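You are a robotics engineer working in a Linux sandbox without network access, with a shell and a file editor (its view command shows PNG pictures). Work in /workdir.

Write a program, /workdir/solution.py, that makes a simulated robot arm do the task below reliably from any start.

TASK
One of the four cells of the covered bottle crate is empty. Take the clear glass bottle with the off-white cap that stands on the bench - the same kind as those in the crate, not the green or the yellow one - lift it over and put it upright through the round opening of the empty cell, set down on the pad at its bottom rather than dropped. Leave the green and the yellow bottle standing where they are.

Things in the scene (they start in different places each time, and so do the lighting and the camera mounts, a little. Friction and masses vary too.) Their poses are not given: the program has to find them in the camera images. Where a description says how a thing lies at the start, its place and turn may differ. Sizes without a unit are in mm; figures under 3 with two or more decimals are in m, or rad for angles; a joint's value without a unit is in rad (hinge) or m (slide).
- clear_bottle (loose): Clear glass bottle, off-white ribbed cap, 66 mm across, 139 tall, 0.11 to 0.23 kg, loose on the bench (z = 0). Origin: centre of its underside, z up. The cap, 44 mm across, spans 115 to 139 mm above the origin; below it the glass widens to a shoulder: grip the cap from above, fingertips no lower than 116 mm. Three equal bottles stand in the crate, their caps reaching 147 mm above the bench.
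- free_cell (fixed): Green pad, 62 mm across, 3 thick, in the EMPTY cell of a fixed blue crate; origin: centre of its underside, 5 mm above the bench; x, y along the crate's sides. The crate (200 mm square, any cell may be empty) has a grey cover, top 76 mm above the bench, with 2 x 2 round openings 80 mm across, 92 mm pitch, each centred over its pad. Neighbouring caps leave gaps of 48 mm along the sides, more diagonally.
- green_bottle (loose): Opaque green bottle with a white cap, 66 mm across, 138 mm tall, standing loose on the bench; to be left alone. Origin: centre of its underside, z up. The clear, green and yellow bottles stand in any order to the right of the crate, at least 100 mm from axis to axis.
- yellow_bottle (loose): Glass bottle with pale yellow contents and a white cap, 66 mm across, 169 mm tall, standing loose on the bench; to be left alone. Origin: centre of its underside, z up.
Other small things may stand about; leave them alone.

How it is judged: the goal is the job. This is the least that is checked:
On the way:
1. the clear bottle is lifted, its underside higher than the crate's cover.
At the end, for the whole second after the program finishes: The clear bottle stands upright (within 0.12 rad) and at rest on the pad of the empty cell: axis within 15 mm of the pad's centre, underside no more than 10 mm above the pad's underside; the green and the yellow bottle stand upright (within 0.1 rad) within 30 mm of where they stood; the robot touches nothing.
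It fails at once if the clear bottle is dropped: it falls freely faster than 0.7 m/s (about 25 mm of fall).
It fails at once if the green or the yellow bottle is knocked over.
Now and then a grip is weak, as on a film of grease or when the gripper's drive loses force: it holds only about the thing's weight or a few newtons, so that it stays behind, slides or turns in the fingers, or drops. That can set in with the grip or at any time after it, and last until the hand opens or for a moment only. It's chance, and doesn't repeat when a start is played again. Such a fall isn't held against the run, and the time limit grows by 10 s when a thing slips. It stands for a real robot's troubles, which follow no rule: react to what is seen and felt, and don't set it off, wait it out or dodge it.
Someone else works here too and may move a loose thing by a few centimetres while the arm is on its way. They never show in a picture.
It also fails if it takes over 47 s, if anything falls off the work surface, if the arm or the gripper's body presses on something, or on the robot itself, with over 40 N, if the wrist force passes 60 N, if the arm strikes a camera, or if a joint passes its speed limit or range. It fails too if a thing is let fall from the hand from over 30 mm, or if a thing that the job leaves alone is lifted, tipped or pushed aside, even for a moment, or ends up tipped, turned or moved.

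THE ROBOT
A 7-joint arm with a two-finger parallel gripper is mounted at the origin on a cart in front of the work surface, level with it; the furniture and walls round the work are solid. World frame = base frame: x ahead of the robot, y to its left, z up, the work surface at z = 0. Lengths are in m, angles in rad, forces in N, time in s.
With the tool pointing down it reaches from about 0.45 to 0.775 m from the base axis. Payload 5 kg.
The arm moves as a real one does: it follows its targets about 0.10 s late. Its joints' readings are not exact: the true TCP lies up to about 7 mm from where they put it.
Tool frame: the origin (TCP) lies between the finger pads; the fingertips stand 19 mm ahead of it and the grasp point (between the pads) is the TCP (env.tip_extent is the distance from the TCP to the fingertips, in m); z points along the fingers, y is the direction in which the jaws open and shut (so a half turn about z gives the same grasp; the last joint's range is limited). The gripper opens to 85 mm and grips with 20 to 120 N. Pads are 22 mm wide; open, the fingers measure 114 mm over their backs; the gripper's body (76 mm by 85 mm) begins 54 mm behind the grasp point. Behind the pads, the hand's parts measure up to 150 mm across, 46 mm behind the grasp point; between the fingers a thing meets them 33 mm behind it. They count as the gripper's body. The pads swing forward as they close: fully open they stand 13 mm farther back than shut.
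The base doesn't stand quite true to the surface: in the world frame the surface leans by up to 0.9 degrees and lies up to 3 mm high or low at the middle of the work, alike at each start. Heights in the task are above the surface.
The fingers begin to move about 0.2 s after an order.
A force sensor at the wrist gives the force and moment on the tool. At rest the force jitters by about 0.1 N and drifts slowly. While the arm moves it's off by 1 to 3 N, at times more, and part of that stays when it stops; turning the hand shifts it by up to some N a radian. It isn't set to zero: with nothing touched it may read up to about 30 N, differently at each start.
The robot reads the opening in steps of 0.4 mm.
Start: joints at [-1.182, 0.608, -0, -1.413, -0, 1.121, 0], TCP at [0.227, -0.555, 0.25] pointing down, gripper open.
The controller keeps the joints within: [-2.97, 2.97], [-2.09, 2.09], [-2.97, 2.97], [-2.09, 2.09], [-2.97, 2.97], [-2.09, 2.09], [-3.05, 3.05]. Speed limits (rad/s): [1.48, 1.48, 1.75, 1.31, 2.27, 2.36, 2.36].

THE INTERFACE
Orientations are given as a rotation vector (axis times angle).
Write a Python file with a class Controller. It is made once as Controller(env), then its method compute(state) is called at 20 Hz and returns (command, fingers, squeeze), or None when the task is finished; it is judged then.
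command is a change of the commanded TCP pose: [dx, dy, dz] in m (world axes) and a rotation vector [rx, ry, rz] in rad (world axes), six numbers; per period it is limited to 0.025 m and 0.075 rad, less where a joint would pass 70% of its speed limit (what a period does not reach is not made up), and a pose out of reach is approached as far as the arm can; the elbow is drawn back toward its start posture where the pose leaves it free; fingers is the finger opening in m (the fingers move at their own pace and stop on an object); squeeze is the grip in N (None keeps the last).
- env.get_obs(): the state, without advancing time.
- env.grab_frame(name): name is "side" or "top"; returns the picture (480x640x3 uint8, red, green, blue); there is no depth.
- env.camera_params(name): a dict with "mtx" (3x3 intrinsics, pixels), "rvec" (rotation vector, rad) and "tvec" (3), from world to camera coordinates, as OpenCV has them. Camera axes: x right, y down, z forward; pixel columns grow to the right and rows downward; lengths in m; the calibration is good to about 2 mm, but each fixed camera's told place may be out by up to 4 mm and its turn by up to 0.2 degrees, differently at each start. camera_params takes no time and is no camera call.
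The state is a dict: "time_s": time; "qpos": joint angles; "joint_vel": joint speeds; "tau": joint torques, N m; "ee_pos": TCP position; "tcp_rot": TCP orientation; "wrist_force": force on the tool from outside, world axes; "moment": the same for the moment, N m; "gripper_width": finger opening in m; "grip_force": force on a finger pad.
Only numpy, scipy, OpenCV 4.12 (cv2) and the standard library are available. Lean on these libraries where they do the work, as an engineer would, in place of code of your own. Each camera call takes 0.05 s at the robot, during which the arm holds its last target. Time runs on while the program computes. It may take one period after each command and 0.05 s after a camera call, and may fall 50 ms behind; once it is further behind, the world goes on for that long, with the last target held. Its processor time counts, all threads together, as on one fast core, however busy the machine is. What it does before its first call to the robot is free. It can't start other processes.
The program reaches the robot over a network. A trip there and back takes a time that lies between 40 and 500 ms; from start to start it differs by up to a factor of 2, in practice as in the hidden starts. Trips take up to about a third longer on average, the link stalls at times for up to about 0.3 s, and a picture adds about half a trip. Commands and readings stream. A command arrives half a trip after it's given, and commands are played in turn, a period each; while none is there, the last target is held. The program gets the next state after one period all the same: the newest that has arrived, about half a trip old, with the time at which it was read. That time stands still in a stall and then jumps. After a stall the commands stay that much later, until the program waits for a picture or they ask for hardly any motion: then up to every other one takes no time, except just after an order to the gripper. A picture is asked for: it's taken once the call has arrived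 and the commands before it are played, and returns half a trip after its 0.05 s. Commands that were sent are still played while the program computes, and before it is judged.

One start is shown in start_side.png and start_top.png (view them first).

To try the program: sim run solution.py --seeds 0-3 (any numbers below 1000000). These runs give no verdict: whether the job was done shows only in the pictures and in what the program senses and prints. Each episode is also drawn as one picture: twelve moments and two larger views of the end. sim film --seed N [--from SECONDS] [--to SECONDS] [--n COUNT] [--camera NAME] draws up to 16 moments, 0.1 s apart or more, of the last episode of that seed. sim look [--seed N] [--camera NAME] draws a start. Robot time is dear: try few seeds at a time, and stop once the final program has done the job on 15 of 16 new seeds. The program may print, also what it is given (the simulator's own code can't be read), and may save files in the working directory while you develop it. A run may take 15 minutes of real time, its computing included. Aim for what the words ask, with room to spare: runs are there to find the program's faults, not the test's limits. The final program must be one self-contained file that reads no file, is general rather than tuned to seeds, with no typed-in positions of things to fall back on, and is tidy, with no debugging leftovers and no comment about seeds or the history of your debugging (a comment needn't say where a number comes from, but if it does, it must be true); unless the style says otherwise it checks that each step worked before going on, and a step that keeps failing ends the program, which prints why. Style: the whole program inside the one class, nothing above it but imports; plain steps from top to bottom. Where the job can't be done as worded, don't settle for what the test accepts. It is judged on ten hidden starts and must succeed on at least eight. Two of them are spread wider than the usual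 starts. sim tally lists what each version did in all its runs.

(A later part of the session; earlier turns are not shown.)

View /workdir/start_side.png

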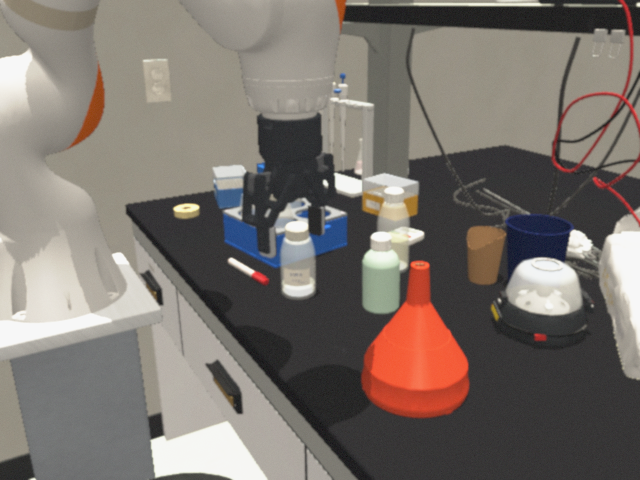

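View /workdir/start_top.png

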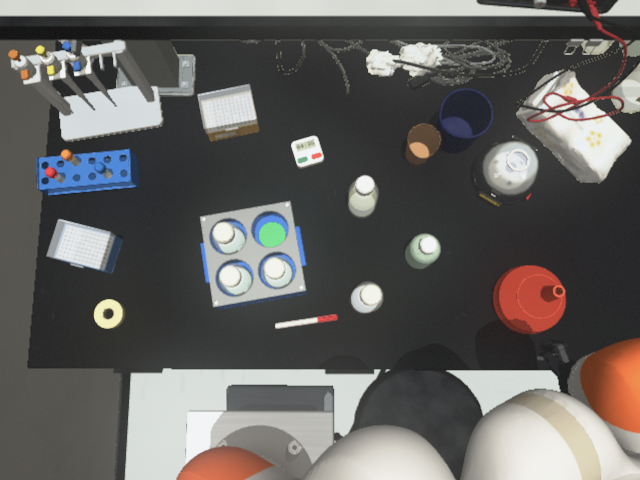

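```bash
cd /workdir; cat > vis.py <<'E'
import cv2, numpy as np
from scipy import ndimage, optimize
class V:
    X_RANGE=(0.33,0.82); Y_RANGE=(-0.55,0.38)
    def project(self,name,pts):
        c=self.cam[name]
        return cv2.projectPoints(np.asarray(pts,float).reshape(-1,1,3),c["rvec"],c["tvec"],c["mtx"],None)[0].reshape(np.shape(pts)[:-1]+(2,))
    def plan_view(self,img,z,step=0.002):
        c=self.cam["top"]; R=cv2.Rodrigues(c["rvec"])[0]
        o=np.array([self.X_RANGE[0],self.Y_RANGE[0],z])
        H=c["mtx"]@np.column_stack([R[:,1]*step,R[:,0]*step,R@o+c["tvec"]])
        size=(int(np.ptp(self.Y_RANGE)/step),int(np.ptp(self.X_RANGE)/step))
        return cv2.warpPerspective(img,H,size,flags=cv2.INTER_LINEAR|cv2.WARP_INVERSE_MAP)
    def sample(self,name,img,pts):
        uv=self.project(name,pts).astype(np.float32)
        return cv2.remap(img,uv[...,0],uv[...,1],cv2.INTER_CUBIC)
    def rings(self,img,xy,z,radii):
        a=np.linspace(0,2*np.pi,48,endpoint=False); d=np.column_stack([np.cos(a),np.sin(a)])
        p=xy+d[:,None]*np.asarray(radii)[None,:,None]
        return p,self.sample("top",img,np.dstack([p,np.full(p.shape[:2],z)]))
    def fit_disc(self,img,xy,z,r):
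        for band in (0.006,0.003):
            p,v=self.rings(img,xy,z,r+np.arange(-band,band,0.0003))
            drop=v[:,:-4]-v[:,4:]
            e=p[np.arange(len(p)),drop.argmax(1)+2]
            f=optimize.least_squares(lambda c:np.linalg.norm(e-c[:2],axis=1)-c[2],[*xy,r],loss="cauchy",f_scale=0.0006,x_scale=0.001)
            xy,r=f.x[:2],f.x[2]
        return xy,r,np.mean((abs(f.fun)<0.0012)&(drop.max(1)>4))
    def caps(self,img):
        img=img.astype(np.float32); grey=img.mean(2)
        pv=self.plan_view(grey,0.139)
        gx,gy=cv2.Sobel(pv,-1,1,0),cv2.Sobel(pv,-1,0,1); n=np.hypot(gx,gy)+30
        v,u=np.mgrid[-14:15,-14:15]; rr=np.hypot(u,v)+1e-6
        score=0
        for r in (8.5,9.5,10.5):
            w=np.exp(-((rr-r)/0.7)**2); w/=w.sum()
            score=np.maximum(score,-cv2.filter2D(gx/n,-1,w*u/rr)-cv2.filter2D(gy/n,-1,w*v/rr))
        out=[]
        for i,j in np.argwhere((score==ndimage.maximum_filter(score,15))&(score>0.35)&(cv2.blur(pv,(9,9))>150)):
            xy=np.array([self.X_RANGE[0]+i*.002,self.Y_RANGE[0]+j*.002])
            xy,r,q=self.fit_disc(grey,xy,0.139,0.0195)
            cap=self.rings(img,xy,.139,[.004,.008,.012])[1].reshape(-1,3)
            body=self.rings(img,xy,.03,[.008,.014,.02,.025])
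            uvb=self.project("top",np.dstack([body[0],np.full(body[0].shape[:2],.03)]))
            free=np.linalg.norm(uvb-self.project("top",[*xy,.139]),axis=2)>15
            out.append((xy,r,q,score[i,j],np.median(cap,0),cap.mean(1).std(),np.median(body[1][free],0) if free.any() else np.zeros(3),free.mean()))
        return out
    def cell(self,img):
        hsv=cv2.cvtColor(img,cv2.COLOR_RGB2HSV)
        g=self.plan_view(cv2.inRange(hsv,(50,90,50),(85,255,255)),0.008)>127
        n,l,st,c=cv2.connectedComponentsWithStats(g.astype(np.uint8))
        k=1+st[1:,4].argmax()
        xy=np.array([self.X_RANGE[0]+c[k,1]*.002,self.Y_RANGE[0]+c[k,0]*.002]); xy0=xy
        ch=np.ptp(img.astype(np.float32),axis=2)
        col=self.plan_view(((hsv[...,1]>90)*255).astype(np.uint8),0.076)>127
        l,_=ndimage.label(col); gm=self.plan_view(cv2.inRange(hsv,(50,90,50),(85,255,255)),0.076)>127
        kk=np.bincount(l[gm&col]).argmax(); c=ndimage.center_of_mass(l==kk)
        xy=np.array([self.X_RANGE[0]+c[0]*.002,self.Y_RANGE[0]+c[1]*.002])
        return st[k,4],xy0,xy,self.fit_disc(hsv[...,1].astype(np.float32),xy,0.076,0.04),self.fit_disc(-img[...,0].astype(np.float32),xy,0.076,0.04)
if __name__=="__main__":
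    import glob,pickle,time
    np.set_printoptions(precision=4,suppress=True,linewidth=200)
    for f in sorted(glob.glob('d/s*')):
        d=pickle.load(open(f,'rb')); v=V(); v.cam={n:d[n+'_p'] for n in('top','side')}
        t=time.time(); o=v.caps(d['top']); print(f,time.time()-t, v.cell(d['top']))
        for c in o: print('  ',c[0],'r %.1f q %.2f s %.2f'%(c[1]*1e3,c[2],c[3]),c[4].round(),'%.1f'%c[5],c[6].round(),'%.2f'%c[7])
E
python3 vis.py | sed 's/np.float64//g;s/array//g;s/np.int32//'
```

```text
d/s1799217802955386960.pkl 1.1205546855926514 ((605), ([0.6098, 0.1436]), ([0.605 , 0.1393]), (([0.6049, 0.1394]), (0.03922684338039525), (1.0)), (([0.6057, 0.1395]), (0.03975228564399661), (0.9583333333333334)))
   [0.3487 0.2819] r 14.7 q 0.46 s 0.38 [240. 231. 175.] 41.9 [39. 38. 40.] 0.69
   [0.457  0.3271] r 17.5 q 0.29 s 0.47 [226. 225. 214.] 33.9 [39. 39. 40.] 0.82
   [ 0.4635 -0.4276] r 24.2 q 0.56 s 0.60 [216. 217. 201.] 2.1 [29. 29. 30.] 0.57
   [0.4613 0.1293] r 16.7 q 0.40 s 0.57 [162. 163. 160.] 9.5 [37. 41. 46.] 0.47
   [ 0.4851 -0.192 ] r 20.3 q 0.50 s 0.85 [247. 247. 244.] 7.5 [158. 176. 152.] 0.23
   [0.4844 0.0496] r 18.1 q 0.25 s 0.39 [164. 165. 161.] 0.5 [36. 39. 40.] 0.33
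   [ 0.4882 -0.4664] r 21.5 q 0.88 s 0.91 [242. 239. 226.] 0.3 [217. 218. 203.] 0.65
   [ 0.493  -0.0254] r 19.0 q 0.38 s 0.44 [164. 166. 162.] 40.3 [39. 39. 40.] 0.28
   [0.5004 0.09  ] r 22.7 q 0.46 s 0.41 [224. 231. 214.] 33.4 [163. 165. 161.] 0.45
   [0.506  0.3148] r 15.7 q 0.40 s 0.48 [220. 221. 212.] 34.7 [39. 39. 40.] 0.83
   [0.5161 0.0203] r 20.7 q 0.40 s 0.44 [222. 229. 211.] 30.6 [163. 166. 161.] 0.34
   [0.5163 0.1145] r 21.2 q 0.85 s 0.85 [241. 239. 225.] 0.3 [222. 229. 211.] 0.52
   [0.5394 0.1533] r 22.5 q 0.33 s 0.41 [160. 163. 158.] 2.0 [241. 239. 224.] 0.59
   [0.5404 0.0257] r 21.0 q 0.77 s 0.85 [242. 240. 226.] 0.4 [221. 229. 211.] 0.42
   [0.5585 0.1598] r 20.7 q 0.23 s 0.36 [160. 162. 158.] 7.9 [161. 163. 158.] 0.62
   [ 0.5672 -0.0187] r 17.2 q 0.21 s 0.39 [163. 165. 162.] 8.2 [ 94. 101. 132.] 0.43
   [ 0.5751 -0.1984] r 21.5 q 0.44 s 0.59 [219. 220. 188.] 10.3 [38. 37. 38.] 0.44
   [0.6    0.0429] r 21.3 q 0.42 s 0.41 [221. 227. 209.] 35.7 [162. 164. 160.] 0.55
   [0.6155 0.1727] r 16.2 q 0.44 s 0.60 [158. 160. 157.] 8.8 [ 78. 133. 157.] 0.72
   [ 0.6201 -0.1997] r 19.8 q 0.94 s 0.91 [245. 245. 240.] 0.3 [219. 220. 188.] 0.53
   [ 0.6303 -0.5239] r 18.7 q 0.31 s 0.38 [218. 217. 203.] 30.9 [65. 63. 46.] 0.88
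   [0.6284 0.0502] r 21.5 q 0.85 s 0.87 [241. 239. 225.] 0.3 [219. 226. 207.] 0.60
   [0.6331 0.095 ] r 19.8 q 0.27 s 0.49 [159. 161. 158.] 0.5 [153. 157. 157.] 0.65
   [ 0.6459 -0.5341] r 22.5 q 0.33 s 0.37 [233. 234. 225.] 8.6 [123. 122. 115.] 0.91
   [0.6588 0.0169] r 15.7 q 0.40 s 0.56 [161. 163. 160.] 9.3 [151. 153. 158.] 0.62
   [ 0.6688 -0.5009] r 16.4 q 0.40 s 0.42 [227. 226. 217.] 26.2 [49. 49. 47.] 0.90
   [ 0.6711 -0.5371] r 19.7 q 0.60 s 0.46 [238. 238. 230.] 6.2 [179. 177. 166.] 0.92
   [ 0.6778 -0.0898] r 18.5 q 0.50 s 0.66 [215. 219. 200.] 50.0 [39. 39. 40.] 0.60
   [ 0.6855 -0.1134] r 18.6 q 0.60 s 0.67 [235. 216. 202.] 45.9 [40. 39. 40.] 0.62
   [ 0.6913 -0.5263] r 25.0 q 0.33 s 0.42 [221. 221. 210.] 11.5 [168. 166. 156.] 0.92
   [ 0.6995 -0.0834] r 20.2 q 0.50 s 0.53 [201. 205. 178.] 35.3 [40. 40. 41.] 0.65
   [ 0.707 -0.107] r 20.7 q 0.50 s 0.54 [197. 202. 175.] 34.1 [117. 151. 122.] 0.66
   [0.764  0.1083] r 19.5 q 0.27 s 0.48 [228. 228. 218.] 3.7 [91. 73. 43.] 0.86
   [0.7647 0.2297] r 19.5 q 0.29 s 0.46 [224. 223. 213.] 6.9 [39. 38. 39.] 0.93
   [0.777  0.0282] r 16.7 q 0.33 s 0.45 [229. 227. 218.] 2.6 [40. 40. 40.] 0.83
   [0.7888 0.2335] r 19.0 q 0.25 s 0.36 [224. 223. 213.] 0.4 [39. 39. 40.] 0.96
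   [0.7947 0.116 ] r 18.8 q 0.38 s 0.45 [228. 227. 217.] 5.7 [205. 202. 185.] 0.91
d/s1799217805325070727.pkl 1.0810823440551758 ((718), ([0.4908, 0.0127]), ([0.4899, 0.0118]), (([0.4897, 0.0115]), (0.03935212743878904), (1.0)), (([0.4898, 0.012 ]), (0.03992915051252282), (0.9791666666666666)))
   [0.3549 0.2836] r 17.4 q 0.33 s 0.38 [241. 235. 186.] 55.4 [43. 43. 45.] 0.66
   [ 0.4345 -0.0221] r 17.8 q 0.31 s 0.55 [172. 175. 175.] 18.1 [43. 44. 45.] 0.18
   [ 0.4514 -0.3099] r 21.8 q 0.35 s 0.56 [228. 229. 222.] 19.6 [42. 42. 45.] 0.33
   [0.4499 0.0482] r 17.7 q 0.31 s 0.43 [171. 176. 175.] 17.4 [44. 51. 60.] 0.28
   [0.4632 0.3254] r 16.5 q 0.33 s 0.46 [232. 232. 229.] 34.1 [41. 42. 44.] 0.81
   [0.4721 0.094 ] r 19.9 q 0.31 s 0.36 [173. 178. 177.] 43.3 [130. 138. 147.] 0.35
   [ 0.4754 -0.1911] r 22.8 q 0.48 s 0.56 [232. 232. 214.] 15.0 [43. 43. 45.] 0.21
   [ 0.4772 -0.3323] r 21.8 q 0.75 s 0.86 [242. 241. 233.] 0.3 [227. 228. 221.] 0.43
   [ 0.4823 -0.0419] r 19.3 q 0.25 s 0.39 [167. 172. 173.] 20.0 [36. 38. 40.] 0.22
   [0.481  0.1358] r 16.1 q 0.38 s 0.56 [170. 175. 174.] 14.1 [ 88. 102. 126.] 0.48
   [0.4988 0.0754] r 21.0 q 0.31 s 0.37 [232. 237. 226.] 31.1 [170. 175. 175.] 0.39
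   [ 0.5056 -0.2042] r 20.1 q 0.79 s 0.86 [246. 246. 245.] 0.2 [231. 231. 212.] 0.31
   [0.5109 0.3156] r 18.9 q 0.38 s 0.47 [231. 232. 227.] 28.1 [39. 40. 41.] 0.81
   [0.513  0.1039] r 21.4 q 0.92 s 0.85 [242. 242. 234.] 0.2 [231. 236. 226.] 0.47
   [ 0.5484 -0.1624] r 20.4 q 0.33 s 0.50 [153. 173. 155.] 30.4 [43. 43. 45.] 0.33
   [ 0.552  -0.0254] r 24.8 q 0.62 s 0.40 [231. 236. 226.] 36.5 [166. 172. 170.] 0.35
   [0.5584 0.1148] r 21.0 q 0.38 s 0.49 [166. 171. 171.] 1.2 [214. 212. 199.] 0.55
   [0.5755 0.0542] r 23.0 q 0.42 s 0.41 [230. 235. 225.] 28.6 [167. 171. 171.] 0.51
   [ 0.5745 -0.0112] r 21.5 q 0.81 s 0.84 [242. 242. 234.] 0.2 [230. 235. 225.] 0.44
   [ 0.5875 -0.1771] r 19.3 q 0.50 s 0.85 [247. 247. 246.] 0.3 [168. 189. 169.] 0.45
   [ 0.5865 -0.0633] r 17.5 q 0.46 s 0.55 [162. 168. 167.] 12.4 [ 73. 101. 136.] 0.44
   [0.6012 0.0767] r 21.6 q 0.75 s 0.86 [242. 242. 234.] 0.2 [229. 235. 224.] 0.57
   [0.6089 0.0159] r 21.4 q 0.25 s 0.46 [163. 168. 168.] 0.7 [242. 241. 234.] 0.53
   [0.6322 0.0901] r 19.0 q 0.15 s 0.42 [163. 168. 167.] 10.6 [242. 241. 233.] 0.62
   [ 0.6322 -0.5002] r 19.3 q 0.31 s 0.38 [195. 198. 190.] 13.3 [44. 46. 46.] 0.86
   [ 0.6367 -0.5377] r 16.6 q 0.44 s 0.38 [230. 231. 226.] 14.0 [69. 70. 63.] 0.91
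   [ 0.6485 -0.5023] r 23.0 q 0.31 s 0.41 [221. 223. 218.] 12.6 [46. 48. 48.] 0.88
   [ 0.6709 -0.5028] r 18.5 q 0.38 s 0.43 [226. 228. 223.] 17.1 [48. 49. 49.] 0.90
   [ 0.6747 -0.5443] r 19.4 q 0.54 s 0.37 [236. 237. 233.] 6.3 [207. 209. 202.] 0.93
   [ 0.6827 -0.095 ] r 20.1 q 0.48 s 0.65 [220. 225. 214.] 49.2 [43. 42. 45.] 0.61
   [ 0.6901 -0.1163] r 19.2 q 0.44 s 0.66 [238. 221. 213.] 44.3 [43. 42. 45.] 0.62
   [ 0.6958 -0.5347] r 24.8 q 0.35 s 0.37 [218. 221. 216.] 11.8 [210. 212. 205.] 0.94
   [ 0.6941 -0.5077] r 18.5 q 0.25 s 0.42 [208. 210. 204.] 26.5 [133. 134. 131.] 0.92
   [ 0.6994 -0.3409] r 15.8 q 0.67 s 0.75 [203. 160. 119.] 0.9 [42. 43. 45.] 0.78
   [ 0.7048 -0.0857] r 20.9 q 0.50 s 0.54 [206. 212. 193.] 35.7 [44. 44. 46.] 0.65
   [ 0.7124 -0.1118] r 20.7 q 0.38 s 0.51 [208. 215. 197.] 33.9 [123. 143. 125.] 0.66
   [0.7604 0.1021] r 19.9 q 0.33 s 0.46 [228. 228. 224.] 26.7 [43. 43. 45.] 0.84
   [0.7715 0.2261] r 19.1 q 0.29 s 0.47 [225. 226. 222.] 3.2 [42. 43. 45.] 0.92
   [0.776  0.0269] r 21.1 q 0.23 s 0.43 [228. 229. 225.] 24.2 [43. 42. 45.] 0.82
   [0.7944 0.2291] r 19.4 q 0.25 s 0.36 [225. 225. 221.] 1.4 [42. 43. 45.] 0.95
   [0.8012 0.1116] r 19.1 q 0.27 s 0.41 [227. 228. 223.] 2.6 [198. 198. 191.] 0.90
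d/s1799217847413267651.pkl 1.219820499420166 ((657), ([0.5574, 0.0666]), ([0.5549, 0.0642]), (([0.5549, 0.064 ]), (0.03915242920211015), (1.0)), (([0.5554, 0.0644]), (0.0400125394689874), (0.9166666666666666)))
   [ 0.3911 -0.0328] r 16.5 q 0.38 s 0.55 [191. 193. 196.] 10.8 [40. 41. 41.] 0.11
   [0.4122 0.0438] r 17.8 q 0.31 s 0.48 [187. 189. 192.] 0.9 [102. 123. 163.] 0.24
   [0.4303 0.1224] r 16.4 q 0.46 s 0.57 [182. 184. 187.] 12.1 [132. 142. 162.] 0.42
   [ 0.4384 -0.0564] r 17.7 q 0.33 s 0.45 [187. 189. 194.] 19.8 [39. 40. 41.] 0.17
   [0.4401 0.0023] r 21.3 q 0.73 s 0.83 [241. 243. 242.] 0.2 [206. 219. 213.] 0.20
   [0.4568 0.3231] r 16.9 q 0.46 s 0.50 [212. 215. 213.] 37.7 [40. 41. 42.] 0.82
   [0.4626 0.0911] r 21.5 q 0.90 s 0.84 [241. 243. 241.] 0.1 [205. 218. 212.] 0.38
   [ 0.4658 -0.0582] r 22.5 q 0.31 s 0.40 [187. 188. 191.] 12.8 [ 49.  84. 133.] 0.20
   [ 0.4717 -0.1643] r 21.6 q 0.42 s 0.53 [207. 212. 195.] 11.1 [39. 41. 41.] 0.19
   [0.5048 0.3235] r 19.5 q 0.33 s 0.49 [213. 215. 214.] 4.9 [39. 51. 64.] 0.84
   [ 0.5079 -0.1725] r 19.8 q 0.98 s 0.89 [241. 243. 243.] 0.1 [207. 212. 195.] 0.28
   [ 0.5082 -0.0282] r 23.4 q 0.52 s 0.42 [220. 227. 219.] 35.2 [185. 188. 191.] 0.31
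   [0.5092 0.1037] r 20.8 q 0.35 s 0.53 [179. 180. 184.] 0.7 [179. 181. 186.] 0.49
   [ 0.5139 -0.3769] r 18.0 q 0.67 s 0.85 [241. 243. 243.] 0.3 [150. 170. 152.] 0.54
   [ 0.5286 -0.0215] r 21.5 q 0.90 s 0.84 [241. 243. 241.] 0.1 [203. 217. 211.] 0.32
   [ 0.5469 -0.0733] r 16.0 q 0.35 s 0.61 [181. 182. 186.] 11.4 [ 68.  95. 121.] 0.33
   [ 0.5554 -0.2499] r 22.1 q 0.40 s 0.56 [204. 209. 210.] 18.6 [40. 41. 42.] 0.42
   [0.5637 0.003 ] r 18.6 q 0.29 s 0.49 [179. 181. 184.] 0.8 [241. 243. 241.] 0.44
   [ 0.584  -0.2732] r 21.8 q 0.94 s 0.91 [241. 243. 241.] 0.1 [201. 206. 206.] 0.50
   [0.5881 0.0802] r 17.0 q 0.42 s 0.60 [176. 177. 181.] 11.6 [ 69. 116. 166.] 0.56
   [ 0.6263 -0.524 ] r 20.4 q 0.29 s 0.43 [214. 216. 214.] 26.9 [61. 62. 55.] 0.87
   [ 0.6357 -0.5384] r 18.4 q 0.40 s 0.38 [226. 229. 229.] 7.0 [117. 118. 115.] 0.90
   [ 0.641  -0.5029] r 23.9 q 0.35 s 0.44 [214. 217. 215.] 15.3 [38. 39. 39.] 0.85
   [ 0.6634 -0.5027] r 16.1 q 0.40 s 0.43 [223. 226. 225.] 20.2 [41. 43. 42.] 0.89
   [ 0.6779 -0.0924] r 20.6 q 0.44 s 0.65 [228. 230. 231.] 42.8 [40. 41. 42.] 0.60
   [ 0.6831 -0.1177] r 19.1 q 0.40 s 0.65 [237. 211. 210.] 41.5 [40. 41. 42.] 0.61
   [ 0.6915 -0.3395] r 17.7 q 0.46 s 0.76 [220. 175. 128.] 0.9 [39. 40. 40.] 0.74
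   [ 0.6977 -0.0881] r 20.2 q 0.48 s 0.54 [217. 223. 204.] 28.2 [41. 42. 42.] 0.64
   [ 0.706  -0.1129] r 19.9 q 0.48 s 0.54 [217. 223. 203.] 25.7 [136. 172. 143.] 0.65
   [0.7621 0.1032] r 18.8 q 0.38 s 0.47 [218. 220. 218.] 5.4 [85. 68. 42.] 0.85
   [0.7635 0.2261] r 18.8 q 0.27 s 0.45 [206. 213. 215.] 1.7 [39. 40. 41.] 0.93
   [0.7743 0.023 ] r 16.8 q 0.35 s 0.47 [216. 218. 215.] 3.9 [40. 41. 41.] 0.82
   [0.7928 0.1098] r 19.0 q 0.44 s 0.49 [217. 219. 217.] 6.6 [192. 194. 186.] 0.90
   [0.8077 0.1155] r 17.5 q 0.38 s 0.43 [180. 180. 175.] 25.9 [215. 217. 214.] 0.91
d/s1799217847671975768.pkl 1.3687207698822021 ((683), ([0.507 , 0.0527]), ([0.5048, 0.0506]), (([0.5046, 0.0505]), (0.03909409092668491), (1.0)), (([0.505 , 0.0509]), (0.03999149064471482), (0.9583333333333334)))
   [0.3474 0.2819] r 17.6 q 0.23 s 0.37 [241. 243. 200.] 56.6 [43. 43. 43.] 0.66
   [0.3651 0.0222] r 15.4 q 0.48 s 0.53 [208. 206. 199.] 9.2 [42. 41. 43.] 0.17
   [0.3784 0.1019] r 17.5 q 0.27 s 0.48 [202. 201. 194.] 0.8 [111. 134. 171.] 0.31
   [0.3874 0.182 ] r 16.3 q 0.44 s 0.58 [197. 196. 189.] 10.2 [160. 163. 169.] 0.49
   [0.4024 0.0403] r 20.9 q 0.35 s 0.42 [216. 225. 221.] 28.9 [208. 206. 199.] 0.21
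   [0.4099 0.0654] r 21.6 q 0.85 s 0.85 [242. 244. 241.] 0.1 [213. 223. 219.] 0.27
   [0.4164 0.0073] r 18.9 q 0.33 s 0.39 [206. 203. 198.] 32.4 [42. 41. 42.] 0.19
   [0.4159 0.1256] r 21.2 q 0.38 s 0.38 [214. 224. 220.] 31.7 [201. 200. 193.] 0.38
   [0.4214 0.1561] r 21.4 q 0.85 s 0.86 [242. 244. 241.] 0.2 [212. 223. 219.] 0.46
   [ 0.4454 -0.1976] r 19.8 q 0.42 s 0.55 [205. 210. 194.] 16.3 [43. 42. 43.] 0.19
   [0.4442 0.0142] r 17.2 q 0.33 s 0.45 [205. 203. 196.] 0.8 [ 78. 116. 171.] 0.24
   [0.4557 0.0909] r 23.6 q 0.35 s 0.36 [200. 199. 191.] 0.7 [201. 200. 202.] 0.35
   [0.4578 0.3232] r 17.1 q 0.33 s 0.48 [212. 214. 215.] 36.9 [42. 42. 43.] 0.81
   [0.4681 0.1715] r 21.5 q 0.35 s 0.54 [195. 194. 186.] 0.8 [157. 160. 188.] 0.55
   [ 0.4835 -0.2123] r 19.8 q 0.98 s 0.90 [242. 244. 245.] 0.1 [208. 212. 196.] 0.27
   [0.4987 0.0319] r 19.3 q 0.19 s 0.37 [128. 234. 153.] 5.1 [201. 202. 193.] 0.33
   [0.4986 0.1146] r 21.0 q 0.40 s 0.39 [214. 224. 220.] 29.6 [199. 198. 191.] 0.48
   [0.5038 0.0525] r 18.7 q 0.33 s 0.39 [ 91. 152. 227.] 8.7 [131. 236. 156.] 0.38
   [0.5073 0.31  ] r 15.7 q 0.44 s 0.49 [204. 208. 210.] 37.8 [42. 41. 43.] 0.81
   [ 0.5154 -0.3572] r 19.5 q 0.33 s 0.58 [197. 202. 204.] 7.0 [43. 42. 42.] 0.51
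   [0.5127 0.144 ] r 21.2 q 0.94 s 0.85 [242. 244. 241.] 0.2 [209. 221. 216.] 0.55
   [0.5252 0.0037] r 17.7 q 0.27 s 0.59 [200. 198. 192.] 14.6 [42. 48. 82.] 0.34
   [0.5342 0.0797] r 19.8 q 0.21 s 0.52 [196. 194. 188.] 0.7 [ 87. 141. 226.] 0.49
   [0.5461 0.1631] r 16.5 q 0.33 s 0.47 [191. 190. 184.] 12.4 [242. 244. 240.] 0.61
   [ 0.5553 -0.3768] r 21.8 q 0.88 s 0.92 [242. 244. 240.] 0.1 [198. 202. 205.] 0.58
   [ 0.5924 -0.2141] r 22.2 q 0.42 s 0.47 [209. 224. 203.] 41.9 [78. 86. 77.] 0.48
   [ 0.6156 -0.2155] r 17.6 q 0.73 s 0.88 [242. 244. 245.] 0.4 [150. 166. 147.] 0.53
   [ 0.6286 -0.5268] r 21.2 q 0.27 s 0.42 [211. 212. 207.] 28.8 [60. 60. 50.] 0.86
   [ 0.6425 -0.5015] r 22.5 q 0.29 s 0.43 [201. 202. 195.] 22.5 [35. 36. 36.] 0.84
   [ 0.6796 -0.0948] r 20.3 q 0.33 s 0.64 [233. 236. 239.] 43.6 [43. 42. 42.] 0.60
   [ 0.6783 -0.5157] r 16.4 q 0.35 s 0.44 [226. 229. 228.] 9.2 [116. 116. 110.] 0.90
   [ 0.6869 -0.1174] r 20.3 q 0.40 s 0.64 [239. 233. 235.] 42.0 [43. 42. 42.] 0.62
   [ 0.6961 -0.3365] r 16.6 q 0.69 s 0.78 [226. 178. 128.] 5.6 [42. 42. 42.] 0.75
   [ 0.6995 -0.0887] r 20.6 q 0.52 s 0.54 [222. 225. 207.] 27.9 [44. 43. 43.] 0.65
   [ 0.7067 -0.1118] r 20.2 q 0.46 s 0.53 [222. 225. 207.] 26.6 [105. 102.  95.] 0.66
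   [0.7644 0.1037] r 18.7 q 0.42 s 0.48 [219. 221. 221.] 5.8 [77. 60. 44.] 0.85
   [0.7675 0.0217] r 16.8 q 0.50 s 0.47 [213. 215. 215.] 39.6 [43. 42. 42.] 0.81
   [0.7686 0.2248] r 17.9 q 0.40 s 0.45 [210. 216. 220.] 0.9 [42. 42. 43.] 0.92
   [0.7952 0.1104] r 19.0 q 0.44 s 0.48 [218. 219. 219.] 6.5 [167. 163. 156.] 0.90
d/s1799217848277152494.pkl 0.9682514667510986 ((634), ([0.492 , 0.1995]), ([0.4893, 0.1949]), (([0.4891, 0.1944]), (0.03896887895323505), (1.0)), (([0.4893, 0.1952]), (0.04010884873544729), (1.0)))
   [ 0.3423 -0.111 ] r 18.1 q 0.17 s 0.37 [168. 166. 161.] 82.8 [0. 0. 0.] 0.00
   [0.3507 0.2785] r 17.2 q 0.25 s 0.38 [243. 238. 195.] 53.7 [44. 43. 45.] 0.66
   [ 0.4206 -0.1869] r 16.7 q 0.98 s 0.80 [247. 247. 247.] 0.2 [152. 171. 156.] 0.10
   [0.4415 0.2146] r 16.2 q 0.48 s 0.62 [207. 205. 210.] 7.2 [ 46.  61. 103.] 0.58
   [0.4471 0.1336] r 18.2 q 0.35 s 0.50 [212. 211. 215.] 0.8 [ 45.  59. 100.] 0.44
   [0.4523 0.0488] r 18.8 q 0.42 s 0.48 [216. 215. 218.] 30.7 [44. 44. 45.] 0.29
   [0.4499 0.085 ] r 20.3 q 0.31 s 0.37 [216. 215. 218.] 36.2 [44. 53. 88.] 0.32
   [0.4585 0.321 ] r 16.5 q 0.33 s 0.46 [228. 229. 227.] 37.6 [44. 44. 45.] 0.80
   [ 0.4864 -0.3187] r 22.4 q 0.35 s 0.59 [237. 237. 222.] 4.8 [43. 44. 45.] 0.33
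   [0.4802 0.0757] r 19.5 q 0.33 s 0.36 [237. 241. 235.] 31.5 [216. 215. 218.] 0.34
   [0.4896 0.1047] r 21.6 q 0.71 s 0.83 [244. 244. 239.] 0.7 [237. 240. 234.] 0.43
   [ 0.4966 -0.1294] r 17.7 q 0.40 s 0.47 [235. 235. 231.] 17.9 [44. 43. 45.] 0.20
   [0.5044 0.0457] r 17.7 q 0.33 s 0.40 [211. 210. 216.] 32.2 [44. 44. 45.] 0.34
   [0.5048 0.3108] r 19.4 q 0.35 s 0.46 [228. 229. 227.] 34.5 [44. 44. 45.] 0.81
   [ 0.5165 -0.3422] r 20.0 q 0.90 s 0.89 [247. 247. 247.] 0.1 [236. 236. 222.] 0.45
   [0.5217 0.2195] r 20.7 q 0.35 s 0.55 [200. 199. 204.] 1.0 [ 86. 134. 143.] 0.65
   [0.5251 0.1364] r 24.1 q 0.40 s 0.36 [206. 205. 210.] 1.4 [244. 244. 239.] 0.54
   [0.5291 0.0513] r 22.7 q 0.35 s 0.39 [210. 209. 213.] 23.3 [ 50.  79. 139.] 0.41
< truncated lines 175-357 >
...42. 235.] 0.1 [198. 200. 199.] 0.43
   [ 0.4608 -0.145 ] r 19.4 q 0.75 s 0.86 [242. 242. 242.] 0.4 [197. 199. 183.] 0.20
   [0.464  0.3239] r 17.0 q 0.44 s 0.49 [210. 212. 208.] 41.3 [37. 38. 39.] 0.81
   [0.4927 0.0993] r 17.1 q 0.42 s 0.63 [205. 205. 201.] 6.6 [27. 30. 31.] 0.46
   [0.5067 0.0195] r 20.5 q 0.25 s 0.49 [209. 209. 205.] 1.0 [28. 29. 30.] 0.34
   [0.5127 0.3256] r 19.9 q 0.38 s 0.50 [211. 212. 208.] 5.6 [38. 52. 72.] 0.83
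   [ 0.5175 -0.061 ] r 15.7 q 0.40 s 0.53 [212. 211. 208.] 9.9 [29. 30. 31.] 0.32
   [0.5221 0.0669] r 21.9 q 0.42 s 0.40 [201. 214. 205.] 40.4 [207. 207. 202.] 0.46
   [0.524  0.3756] r 21.0 q 0.31 s 0.38 [216. 217. 216.] 5.0 [212. 214. 211.] 0.91
   [ 0.5327 -0.0153] r 20.4 q 0.33 s 0.37 [128. 231. 151.] 0.6 [140. 142. 147.] 0.38
   [ 0.5365 -0.0306] r 17.5 q 0.31 s 0.37 [129. 231. 152.] 0.6 [173. 173. 171.] 0.36
   [0.547  0.0798] r 21.1 q 0.77 s 0.87 [241. 242. 235.] 0.3 [199. 213. 203.] 0.52
   [0.5706 0.0304] r 15.9 q 0.15 s 0.38 [208. 208. 203.] 3.3 [114. 150. 150.] 0.51
   [0.5738 0.1157] r 21.8 q 0.46 s 0.52 [203. 203. 199.] 2.7 [241. 242. 235.] 0.60
   [ 0.5977 -0.0499] r 22.1 q 0.42 s 0.51 [210. 209. 206.] 11.6 [ 84. 121. 158.] 0.49
   [0.6079 0.0815] r 21.8 q 0.44 s 0.37 [200. 214. 204.] 35.9 [202. 201. 198.] 0.61
   [ 0.6219 -0.21  ] r 17.8 q 0.60 s 0.88 [241. 242. 242.] 0.6 [126. 142. 127.] 0.55
   [ 0.6212 -0.0011] r 21.5 q 0.40 s 0.39 [200. 214. 204.] 36.2 [ 63.  71. 112.] 0.56
   [ 0.6372 -0.5383] r 17.1 q 0.48 s 0.41 [219. 221. 216.] 22.6 [60. 60. 50.] 0.91
   [0.638  0.0944] r 20.9 q 0.85 s 0.84 [241. 242. 235.] 0.1 [197. 212. 202.] 0.66
   [0.6502 0.1222] r 19.7 q 0.38 s 0.45 [201. 200. 196.] 10.5 [184. 187. 183.] 0.71
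   [0.6527 0.0034] r 21.0 q 0.73 s 0.84 [241. 242. 235.] 0.3 [198. 213. 202.] 0.60
   [0.6619 0.0477] r 18.8 q 0.33 s 0.54 [204. 204. 200.] 1.1 [166. 167. 170.] 0.66
   [ 0.6708 -0.5034] r 17.1 q 0.40 s 0.44 [219. 220. 216.] 23.4 [37. 38. 38.] 0.90
   [ 0.6781 -0.0324] r 15.9 q 0.50 s 0.60 [207. 206. 202.] 7.4 [158. 166. 183.] 0.64
   [ 0.685  -0.0926] r 19.4 q 0.48 s 0.64 [223. 227. 224.] 47.2 [38. 39. 40.] 0.63
   [ 0.6934 -0.1171] r 20.6 q 0.46 s 0.65 [236. 230. 229.] 44.0 [38. 39. 39.] 0.65
   [ 0.705  -0.0864] r 20.6 q 0.42 s 0.56 [220. 225. 210.] 29.3 [39. 40. 41.] 0.67
   [ 0.7127 -0.1107] r 20.6 q 0.54 s 0.54 [215. 221. 201.] 27.1 [84. 84. 80.] 0.68
   [0.7613 0.1025] r 20.3 q 0.42 s 0.49 [217. 217. 213.] 29.6 [29. 30. 30.] 0.85
   [0.7738 0.0245] r 16.7 q 0.35 s 0.47 [214. 214. 210.] 38.7 [30. 30. 31.] 0.83
   [0.7741 0.2279] r 18.0 q 0.29 s 0.46 [208. 212. 212.] 0.6 [38. 38. 39.] 0.94
   [0.8021 0.112 ] r 19.0 q 0.31 s 0.43 [216. 217. 214.] 6.9 [150. 151. 146.] 0.91
d/s1799217883459523667.pkl 1.0074539184570312 ((641), ([0.4904, 0.1511]), ([0.4878, 0.148 ]), (([0.4876, 0.1476]), (0.03915489587306101), (1.0)), (([0.4879, 0.1479]), (0.0399473204926927), (1.0)))
   [ 0.3388 -0.1064] r 17.4 q 0.19 s 0.35 [205. 193. 184.] 77.6 [0. 0. 0.] 0.00
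   [0.3505 0.2798] r 13.9 q 0.46 s 0.39 [241. 232. 181.] 39.9 [51. 49. 48.] 0.66
   [0.4152 0.014 ] r 16.8 q 0.46 s 0.48 [183. 179. 180.] 28.9 [56. 55. 55.] 0.19
   [0.4346 0.0968] r 18.9 q 0.35 s 0.47 [178. 175. 175.] 0.8 [102. 130. 142.] 0.33
   [0.4445 0.0455] r 20.8 q 0.27 s 0.41 [232. 236. 225.] 26.1 [183. 179. 180.] 0.28
   [0.4498 0.1787] r 16.1 q 0.42 s 0.53 [172. 169. 170.] 8.1 [ 94. 141. 127.] 0.53
   [0.459  0.3257] r 17.1 q 0.31 s 0.47 [229. 228. 222.] 27.3 [54. 52. 53.] 0.81
   [ 0.466  -0.0971] r 23.3 q 0.44 s 0.47 [236. 235. 226.] 20.3 [54. 53. 52.] 0.18
   [0.4666 0.0588] r 21.3 q 0.67 s 0.81 [242. 241. 231.] 0.4 [230. 234. 223.] 0.32
   [ 0.4716 -0.0032] r 16.5 q 0.29 s 0.36 [181. 177. 178.] 18.1 [60. 60. 59.] 0.25
   [ 0.4858 -0.0943] r 20.5 q 0.69 s 0.81 [243. 241. 232.] 0.3 [228. 228. 220.] 0.19
   [ 0.5052 -0.3224] r 18.8 q 0.56 s 0.85 [247. 247. 246.] 0.6 [165. 184. 164.] 0.40
   [0.5062 0.3179] r 20.4 q 0.33 s 0.46 [229. 228. 222.] 18.7 [53. 53. 54.] 0.81
   [0.5299 0.1626] r 21.4 q 0.42 s 0.52 [171. 167. 168.] 0.7 [ 90. 140. 205.] 0.58
   [0.5379 0.0158] r 19.5 q 0.27 s 0.40 [232. 236. 224.] 22.7 [180. 176. 177.] 0.38
   [0.5562 0.1024] r 22.2 q 0.44 s 0.44 [230. 235. 222.] 22.4 [176. 173. 172.] 0.53
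   [0.5566 0.0387] r 21.5 q 0.77 s 0.83 [242. 240. 231.] 0.2 [230. 234. 223.] 0.45
   [ 0.5665 -0.2397] r 21.9 q 0.38 s 0.58 [228. 226. 202.] 7.1 [49. 48. 48.] 0.42
   [ 0.5727 -0.0128] r 16.8 q 0.38 s 0.59 [176. 172. 172.] 7.2 [ 62.  79. 123.] 0.43
   [0.5757 0.1295] r 21.4 q 0.75 s 0.86 [242. 240. 230.] 0.5 [228. 232. 220.] 0.59
   [0.5876 0.0684] r 19.0 q 0.31 s 0.46 [173. 169. 169.] 0.7 [242. 240. 230.] 0.54
   [0.6029 0.1421] r 19.6 q 0.38 s 0.42 [169. 166. 166.] 16.4 [233. 233. 221.] 0.64
   [ 0.6128 -0.2467] r 19.7 q 0.96 s 0.90 [245. 245. 242.] 0.3 [228. 227. 204.] 0.51
   [ 0.6353 -0.5384] r 15.1 q 0.44 s 0.41 [238. 238. 233.] 8.7 [72. 72. 71.] 0.86
   [ 0.6677 -0.5021] r 16.9 q 0.46 s 0.43 [225. 224. 218.] 25.1 [42. 43. 43.] 0.85
   [ 0.6737 -0.5408] r 19.6 q 0.58 s 0.44 [241. 240. 236.] 5.5 [206. 205. 196.] 0.91
   [ 0.68  -0.093] r 18.9 q 0.48 s 0.66 [207. 214. 198.] 47.3 [51. 49. 49.] 0.59
   [ 0.6872 -0.1182] r 19.3 q 0.46 s 0.66 [235. 197. 185.] 44.5 [50. 48. 48.] 0.61
   [ 0.6907 -0.5165] r 23.5 q 0.33 s 0.39 [227. 226. 221.] 20.1 [155. 154. 148.] 0.90
   [ 0.699  -0.3357] r 16.3 q 0.60 s 0.69 [210. 163. 119.] 3.2 [42. 42. 43.] 0.71
   [ 0.7023 -0.0867] r 20.6 q 0.38 s 0.54 [204. 208. 187.] 34.7 [52. 50. 50.] 0.63
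   [ 0.7101 -0.1123] r 20.7 q 0.44 s 0.52 [209. 213. 193.] 34.8 [131. 148. 129.] 0.64
   [0.7676 0.1071] r 19.1 q 0.35 s 0.46 [231. 229. 223.] 5.5 [114.  93.  60.] 0.84
   [0.7681 0.2287] r 21.1 q 0.27 s 0.46 [226. 224. 219.] 3.4 [53. 52. 53.] 0.92
   [0.7705 0.0238] r 17.5 q 0.33 s 0.45 [232. 230. 224.] 29.0 [52. 51. 51.] 0.81
   [0.7972 0.1125] r 18.8 q 0.27 s 0.44 [231. 229. 224.] 4.4 [201. 196. 186.] 0.90
   [0.7925 0.2316] r 18.7 q 0.25 s 0.35 [227. 225. 219.] 0.4 [53. 52. 53.] 0.94
d/s1799217890200279962.pkl 0.918259859085083 ((699), ([0.4977, 0.0331]), ([0.4964, 0.0316]), (([0.4959, 0.0316]), (0.03955717400126739), (1.0)), (([0.4964, 0.0317]), (0.0404053523895885), (0.9375)))
   [0.3508 0.2843] r 17.4 q 0.27 s 0.37 [244. 240. 196.] 57.2 [40. 40. 42.] 0.68
   [0.3558 0.0095] r 15.9 q 0.42 s 0.50 [177. 186. 183.] 17.6 [41. 41. 43.] 0.15
   [0.3728 0.0905] r 17.6 q 0.33 s 0.44 [171. 180. 178.] 1.0 [120. 138. 159.] 0.29
   [0.3879 0.1703] r 15.8 q 0.35 s 0.54 [166. 174. 172.] 15.3 [139. 156. 171.] 0.48
   [ 0.4012 -0.2877] r 16.5 q 0.33 s 0.52 [210. 213. 213.] 5.9 [40. 41. 43.] 0.20
   [0.4051 0.0507] r 21.5 q 0.62 s 0.84 [245. 245. 240.] 0.3 [219. 228. 221.] 0.26
   [0.4161 0.1115] r 21.6 q 0.50 s 0.38 [221. 230. 223.] 32.3 [167. 175. 175.] 0.34
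   [0.4224 0.1411] r 21.3 q 0.85 s 0.86 [245. 244. 240.] 0.4 [219. 228. 221.] 0.45
   [ 0.4232 -0.3201] r 21.6 q 0.81 s 0.90 [245. 245. 240.] 0.2 [213. 215. 214.] 0.29
   [ 0.4352 -0.002 ] r 17.2 q 0.40 s 0.38 [176. 184. 182.] 0.7 [ 46.  70. 119.] 0.20
   [ 0.4605 -0.1651] r 17.2 q 0.40 s 0.52 [213. 215. 199.] 17.0 [40. 41. 43.] 0.18
   [0.4601 0.3244] r 17.2 q 0.48 s 0.48 [221. 223. 220.] 40.0 [40. 40. 42.] 0.81
   [0.4674 0.1558] r 20.9 q 0.38 s 0.44 [165. 173. 171.] 0.9 [163. 172. 180.] 0.51
   [ 0.4973 -0.1778] r 19.7 q 0.94 s 0.90 [245. 246. 246.] 0.1 [214. 216. 201.] 0.25
   [0.4985 0.0941] r 20.9 q 0.40 s 0.39 [221. 230. 223.] 31.8 [170. 178. 176.] 0.45
   [0.5087 0.3271] r 19.5 q 0.31 s 0.49 [224. 224. 221.] 4.9 [43. 59. 82.] 0.83
   [ 0.5142 -0.0197] r 15.9 q 0.38 s 0.60 [174. 182. 180.] 16.4 [41. 47. 68.] 0.32
   [0.5131 0.1225] r 21.4 q 0.81 s 0.86 [245. 244. 240.] 0.3 [217. 227. 219.] 0.52
   [0.528  0.0596] r 18.3 q 0.31 s 0.51 [169. 178. 175.] 0.9 [101. 160. 233.] 0.45
   [0.544  0.1357] r 19.4 q 0.29 s 0.42 [163. 172. 170.] 12.3 [232. 234. 228.] 0.57
   [ 0.6341 -0.5386] r 15.2 q 0.35 s 0.41 [233. 234. 232.] 13.4 [71. 72. 72.] 0.86
   [ 0.6383 -0.1837] r 18.0 q 0.73 s 0.88 [245. 246. 246.] 0.3 [136. 155. 139.] 0.54
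   [ 0.668  -0.5029] r 17.3 q 0.35 s 0.45 [228. 229. 227.] 26.0 [40. 41. 41.] 0.85
   [ 0.6716 -0.541 ] r 19.8 q 0.56 s 0.37 [235. 236. 235.] 7.6 [184. 187. 182.] 0.91
   [ 0.682 -0.093] r 20.7 q 0.38 s 0.65 [236. 238. 237.] 47.5 [40. 41. 42.] 0.61
   [ 0.6869 -0.1172] r 18.5 q 0.46 s 0.65 [239. 210. 206.] 44.0 [40. 41. 42.] 0.62
   [ 0.6972 -0.3388] r 17.1 q 0.46 s 0.74 [215. 169. 124.] 1.2 [40. 40. 42.] 0.73
   [ 0.7017 -0.0868] r 20.8 q 0.38 s 0.54 [216. 222. 207.] 30.4 [42. 42. 44.] 0.64
   [ 0.7098 -0.1128] r 20.3 q 0.46 s 0.54 [215. 222. 206.] 29.0 [106. 110. 106.] 0.66
   [0.7579 0.1037] r 19.6 q 0.44 s 0.50 [230. 230. 227.] 26.0 [41. 41. 43.] 0.83
   [0.7736 0.0243] r 19.3 q 0.25 s 0.46 [226. 227. 224.] 26.6 [40. 41. 42.] 0.82
   [0.771  0.2302] r 19.4 q 0.25 s 0.46 [220. 223. 223.] 0.4 [40. 41. 42.] 0.93
   [0.791  0.2281] r 20.2 q 0.21 s 0.36 [220. 223. 222.] 5.6 [40. 40. 42.] 0.94
   [0.7979 0.1124] r 18.8 q 0.33 s 0.49 [229. 230. 227.] 5.8 [185. 187. 184.] 0.90
d/s1799217891100487367.pkl 0.9309568405151367 ((516), ([0.6506, 0.1921]), ([0.6449, 0.1869]), (([0.6445, 0.1865]), (0.03898500959712052), (1.0)), (([0.6452, 0.1872]), (0.039836078616036656), (0.875)))
   [0.3313 0.2791] r 14.6 q 0.40 s 0.36 [237. 228. 177.] 54.7 [38. 38. 40.] 0.70
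   [ 0.397  -0.1565] r 21.9 q 0.44 s 0.47 [216. 216. 190.] 22.9 [36. 37. 38.] 0.12
   [ 0.4197 -0.1622] r 18.8 q 0.88 s 0.83 [243. 243. 241.] 0.2 [215. 215. 188.] 0.16
   [0.4533 0.3217] r 16.2 q 0.42 s 0.48 [224. 224. 221.] 40.0 [29. 29. 31.] 0.82
   [ 0.4573 -0.3843] r 17.2 q 0.71 s 0.85 [246. 246. 245.] 0.3 [157. 177. 160.] 0.52
   [ 0.4874 -0.224 ] r 19.5 q 0.35 s 0.47 [217. 217. 209.] 23.4 [38. 39. 40.] 0.31
   [0.5013 0.3232] r 19.6 q 0.31 s 0.47 [225. 224. 221.] 4.1 [41. 57. 80.] 0.85
   [0.5021 0.3096] r 15.7 q 0.48 s 0.48 [219. 220. 219.] 40.4 [35. 35. 37.] 0.83
   [ 0.506  -0.2457] r 20.7 q 0.85 s 0.86 [237. 236. 226.] 0.4 [211. 211. 202.] 0.34
   [0.51   0.0974] r 21.8 q 0.46 s 0.51 [215. 223. 209.] 31.1 [93. 95. 98.] 0.51
   [0.5166 0.2421] r 16.0 q 0.46 s 0.53 [146. 149. 154.] 17.9 [ 66.  80. 102.] 0.74
   [0.5284 0.1291] r 20.4 q 0.90 s 0.88 [238. 237. 227.] 0.3 [215. 222. 209.] 0.58
   [0.5357 0.1791] r 20.7 q 0.46 s 0.60 [214. 222. 208.] 7.0 [ 94.  97. 101.] 0.65
   [0.5546 0.2178] r 20.3 q 0.88 s 0.88 [238. 236. 227.] 0.3 [213. 222. 207.] 0.73
   [0.5909 0.0738] r 21.4 q 0.50 s 0.60 [215. 223. 209.] 25.2 [93. 95. 99.] 0.59
   [0.6075 0.2189] r 17.4 q 0.35 s 0.45 [148. 151. 154.] 5.1 [121. 129. 146.] 0.81
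   [0.6169 0.1031] r 20.3 q 0.92 s 0.88 [238. 237. 227.] 0.3 [214. 222. 208.] 0.66
   [0.6262 0.0429] r 16.3 q 0.48 s 0.57 [144. 148. 151.] 16.8 [32. 45. 74.] 0.62
   [ 0.6302 -0.5406] r 15.6 q 0.44 s 0.41 [220. 220. 217.] 19.0 [65. 66. 65.] 0.91
   [ 0.6392 -0.5038] r 23.1 q 0.35 s 0.43 [213. 214. 210.] 16.2 [40. 41. 42.] 0.89
   [0.6503 0.1234] r 16.1 q 0.29 s 0.37 [147. 150. 153.] 0.9 [238. 236. 227.] 0.74
   [ 0.6668 -0.5439] r 19.2 q 0.56 s 0.43 [234. 235. 231.] 7.5 [194. 195. 189.] 0.92
   [ 0.6703 -0.4985] r 23.9 q 0.40 s 0.48 [219. 219. 216.] 19.3 [38. 39. 39.] 0.90
   [ 0.6727 -0.0949] r 18.7 q 0.54 s 0.68 [206. 211. 199.] 50.7 [38. 39. 40.] 0.64
   [ 0.6806 -0.1188] r 18.1 q 0.50 s 0.69 [235. 222. 214.] 48.1 [38. 39. 40.] 0.65
   [ 0.6945 -0.0876] r 20.8 q 0.48 s 0.52 [195. 202. 182.] 37.0 [39. 40. 41.] 0.68
   [ 0.7024 -0.1144] r 20.6 q 0.48 s 0.52 [202. 207. 190.] 37.2 [95. 97. 95.] 0.68
   [0.7591 0.1035] r 18.5 q 0.29 s 0.47 [229. 229. 225.] 5.0 [72. 62. 43.] 0.87
   [0.7581 0.2237] r 19.1 q 0.35 s 0.47 [226. 226. 223.] 17.2 [38. 39. 40.] 0.94
   [0.7632 0.0212] r 17.2 q 0.38 s 0.45 [226. 226. 222.] 37.2 [29. 30. 31.] 0.83
   [0.7833 0.2267] r 19.9 q 0.19 s 0.35 [226. 226. 223.] 3.2 [38. 39. 40.] 0.96
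   [0.789  0.1089] r 19.8 q 0.42 s 0.49 [229. 229. 225.] 3.9 [150. 150. 144.] 0.91
d/s1799217894723047905.pkl 0.970038652420044 ((621), ([0.5763, 0.0851]), ([0.5724, 0.0819]), (([0.5725, 0.0821]), (0.03926741992715598), (1.0)), (([0.5729, 0.0824]), (0.040162893890566494), (0.9583333333333334)))
   [0.3491 0.2792] r 15.2 q 0.33 s 0.40 [241. 235. 188.] 43.6 [50. 48. 47.] 0.71
   [ 0.4623 -0.1846] r 23.7 q 0.50 s 0.56 [228. 230. 214.] 11.8 [48. 47. 48.] 0.18
   [0.4615 0.3229] r 17.5 q 0.40 s 0.44 [223. 225. 222.] 35.0 [52. 51. 52.] 0.83
   [ 0.4945 -0.3362] r 18.6 q 0.58 s 0.87 [247. 247. 246.] 0.2 [160. 181. 164.] 0.41
   [ 0.4951 -0.1958] r 19.7 q 0.96 s 0.88 [246. 246. 245.] 0.1 [228. 230. 213.] 0.24
   [0.5101 0.3103] r 15.8 q 0.33 s 0.46 [214. 220. 221.] 36.6 [52. 52. 54.] 0.83
   [0.5156 0.0404] r 15.1 q 0.42 s 0.50 [180. 181. 184.] 13.1 [47. 48. 50.] 0.40
   [0.5297 0.1177] r 17.1 q 0.31 s 0.36 [176. 176. 180.] 0.6 [ 52.  74. 115.] 0.54
   [0.5419 0.1999] r 16.4 q 0.38 s 0.56 [171. 172. 174.] 12.4 [ 54.  76. 117.] 0.67
   [0.5656 0.1419] r 20.1 q 0.44 s 0.56 [228. 234. 225.] 12.5 [175. 176. 180.] 0.61
   [0.5686 0.0197] r 15.0 q 0.38 s 0.38 [163. 165. 183.] 24.0 [50. 52. 54.] 0.48
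   [0.5822 0.1763] r 21.4 q 0.81 s 0.86 [242. 242. 235.] 0.4 [225. 232. 222.] 0.68
   [0.5963 0.0321] r 17.8 q 0.35 s 0.36 [177. 179. 181.] 0.7 [ 83. 122. 170.] 0.54
   [ 0.6026 -0.207 ] r 21.5 q 0.42 s 0.57 [226. 228. 223.] 22.5 [52. 51. 51.] 0.48
   [0.6242 0.1896] r 20.1 q 0.31 s 0.38 [168. 170. 173.] 0.7 [183. 189. 186.] 0.78
   [0.6339 0.0477] r 22.3 q 0.50 s 0.51 [228. 235. 226.] 26.0 [177. 178. 181.] 0.61
   [ 0.6313 -0.2255] r 22.0 q 0.92 s 0.89 [242. 242. 235.] 0.2 [224. 226. 221.] 0.54
   [ 0.6395 -0.5424] r 16.0 q 0.52 s 0.37 [230. 233. 230.] 10.9 [93. 95. 93.] 0.90
   [0.6497 0.1293] r 19.2 q 0.46 s 0.57 [227. 234. 224.] 3.1 [173. 175. 177.] 0.72
   [0.6601 0.0715] r 21.5 q 0.92 s 0.86 [242. 242. 235.] 0.3 [225. 232. 223.] 0.66
   [0.6742 0.163 ] r 21.5 q 0.85 s 0.87 [242. 241. 235.] 0.4 [224. 232. 221.] 0.81
   [0.6763 0.0165] r 16.0 q 0.42 s 0.59 [173. 175. 177.] 12.5 [ 59.  75. 114.] 0.65
   [ 0.6794 -0.5006] r 23.2 q 0.31 s 0.40 [182. 185. 180.] 30.2 [49. 51. 50.] 0.90
   [ 0.6827 -0.0952] r 18.5 q 0.54 s 0.65 [209. 221. 207.] 48.6 [55. 54. 55.] 0.62
   [ 0.6894 -0.1197] r 19.3 q 0.40 s 0.66 [234. 208. 200.] 44.1 [55. 55. 55.] 0.62
   [0.6892 0.1014] r 16.7 q 0.33 s 0.36 [171. 172. 175.] 0.8 [241. 241. 234.] 0.75
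   [ 0.6953 -0.5346] r 24.8 q 0.40 s 0.42 [223. 226. 223.] 10.7 [185. 189. 183.] 0.92
   [0.695  0.1737] r 20.8 q 0.40 s 0.47 [168. 170. 173.] 30.6 [226. 230. 220.] 0.83
   [ 0.6997 -0.3424] r 16.7 q 0.56 s 0.69 [202. 160. 119.] 8.5 [46. 44. 44.] 0.75
   [ 0.7044 -0.0883] r 20.8 q 0.40 s 0.52 [207. 215. 196.] 33.4 [57. 57. 57.] 0.66
   [ 0.7122 -0.1135] r 20.3 q 0.50 s 0.52 [209. 217. 200.] 31.6 [122. 149. 132.] 0.67
   [0.7704 0.2245] r 19.7 q 0.38 s 0.46 [223. 226. 222.] 5.0 [60. 60. 62.] 0.94
   [0.7692 0.1036] r 19.4 q 0.25 s 0.45 [226. 228. 224.] 2.7 [96. 86. 65.] 0.86
   [0.7816 0.023 ] r 16.5 q 0.23 s 0.44 [227. 229. 226.] 1.9 [58. 58. 58.] 0.83
   [0.8008 0.1107] r 19.3 q 0.27 s 0.41 [226. 227. 224.] 2.9 [212. 214. 208.] 0.91
```

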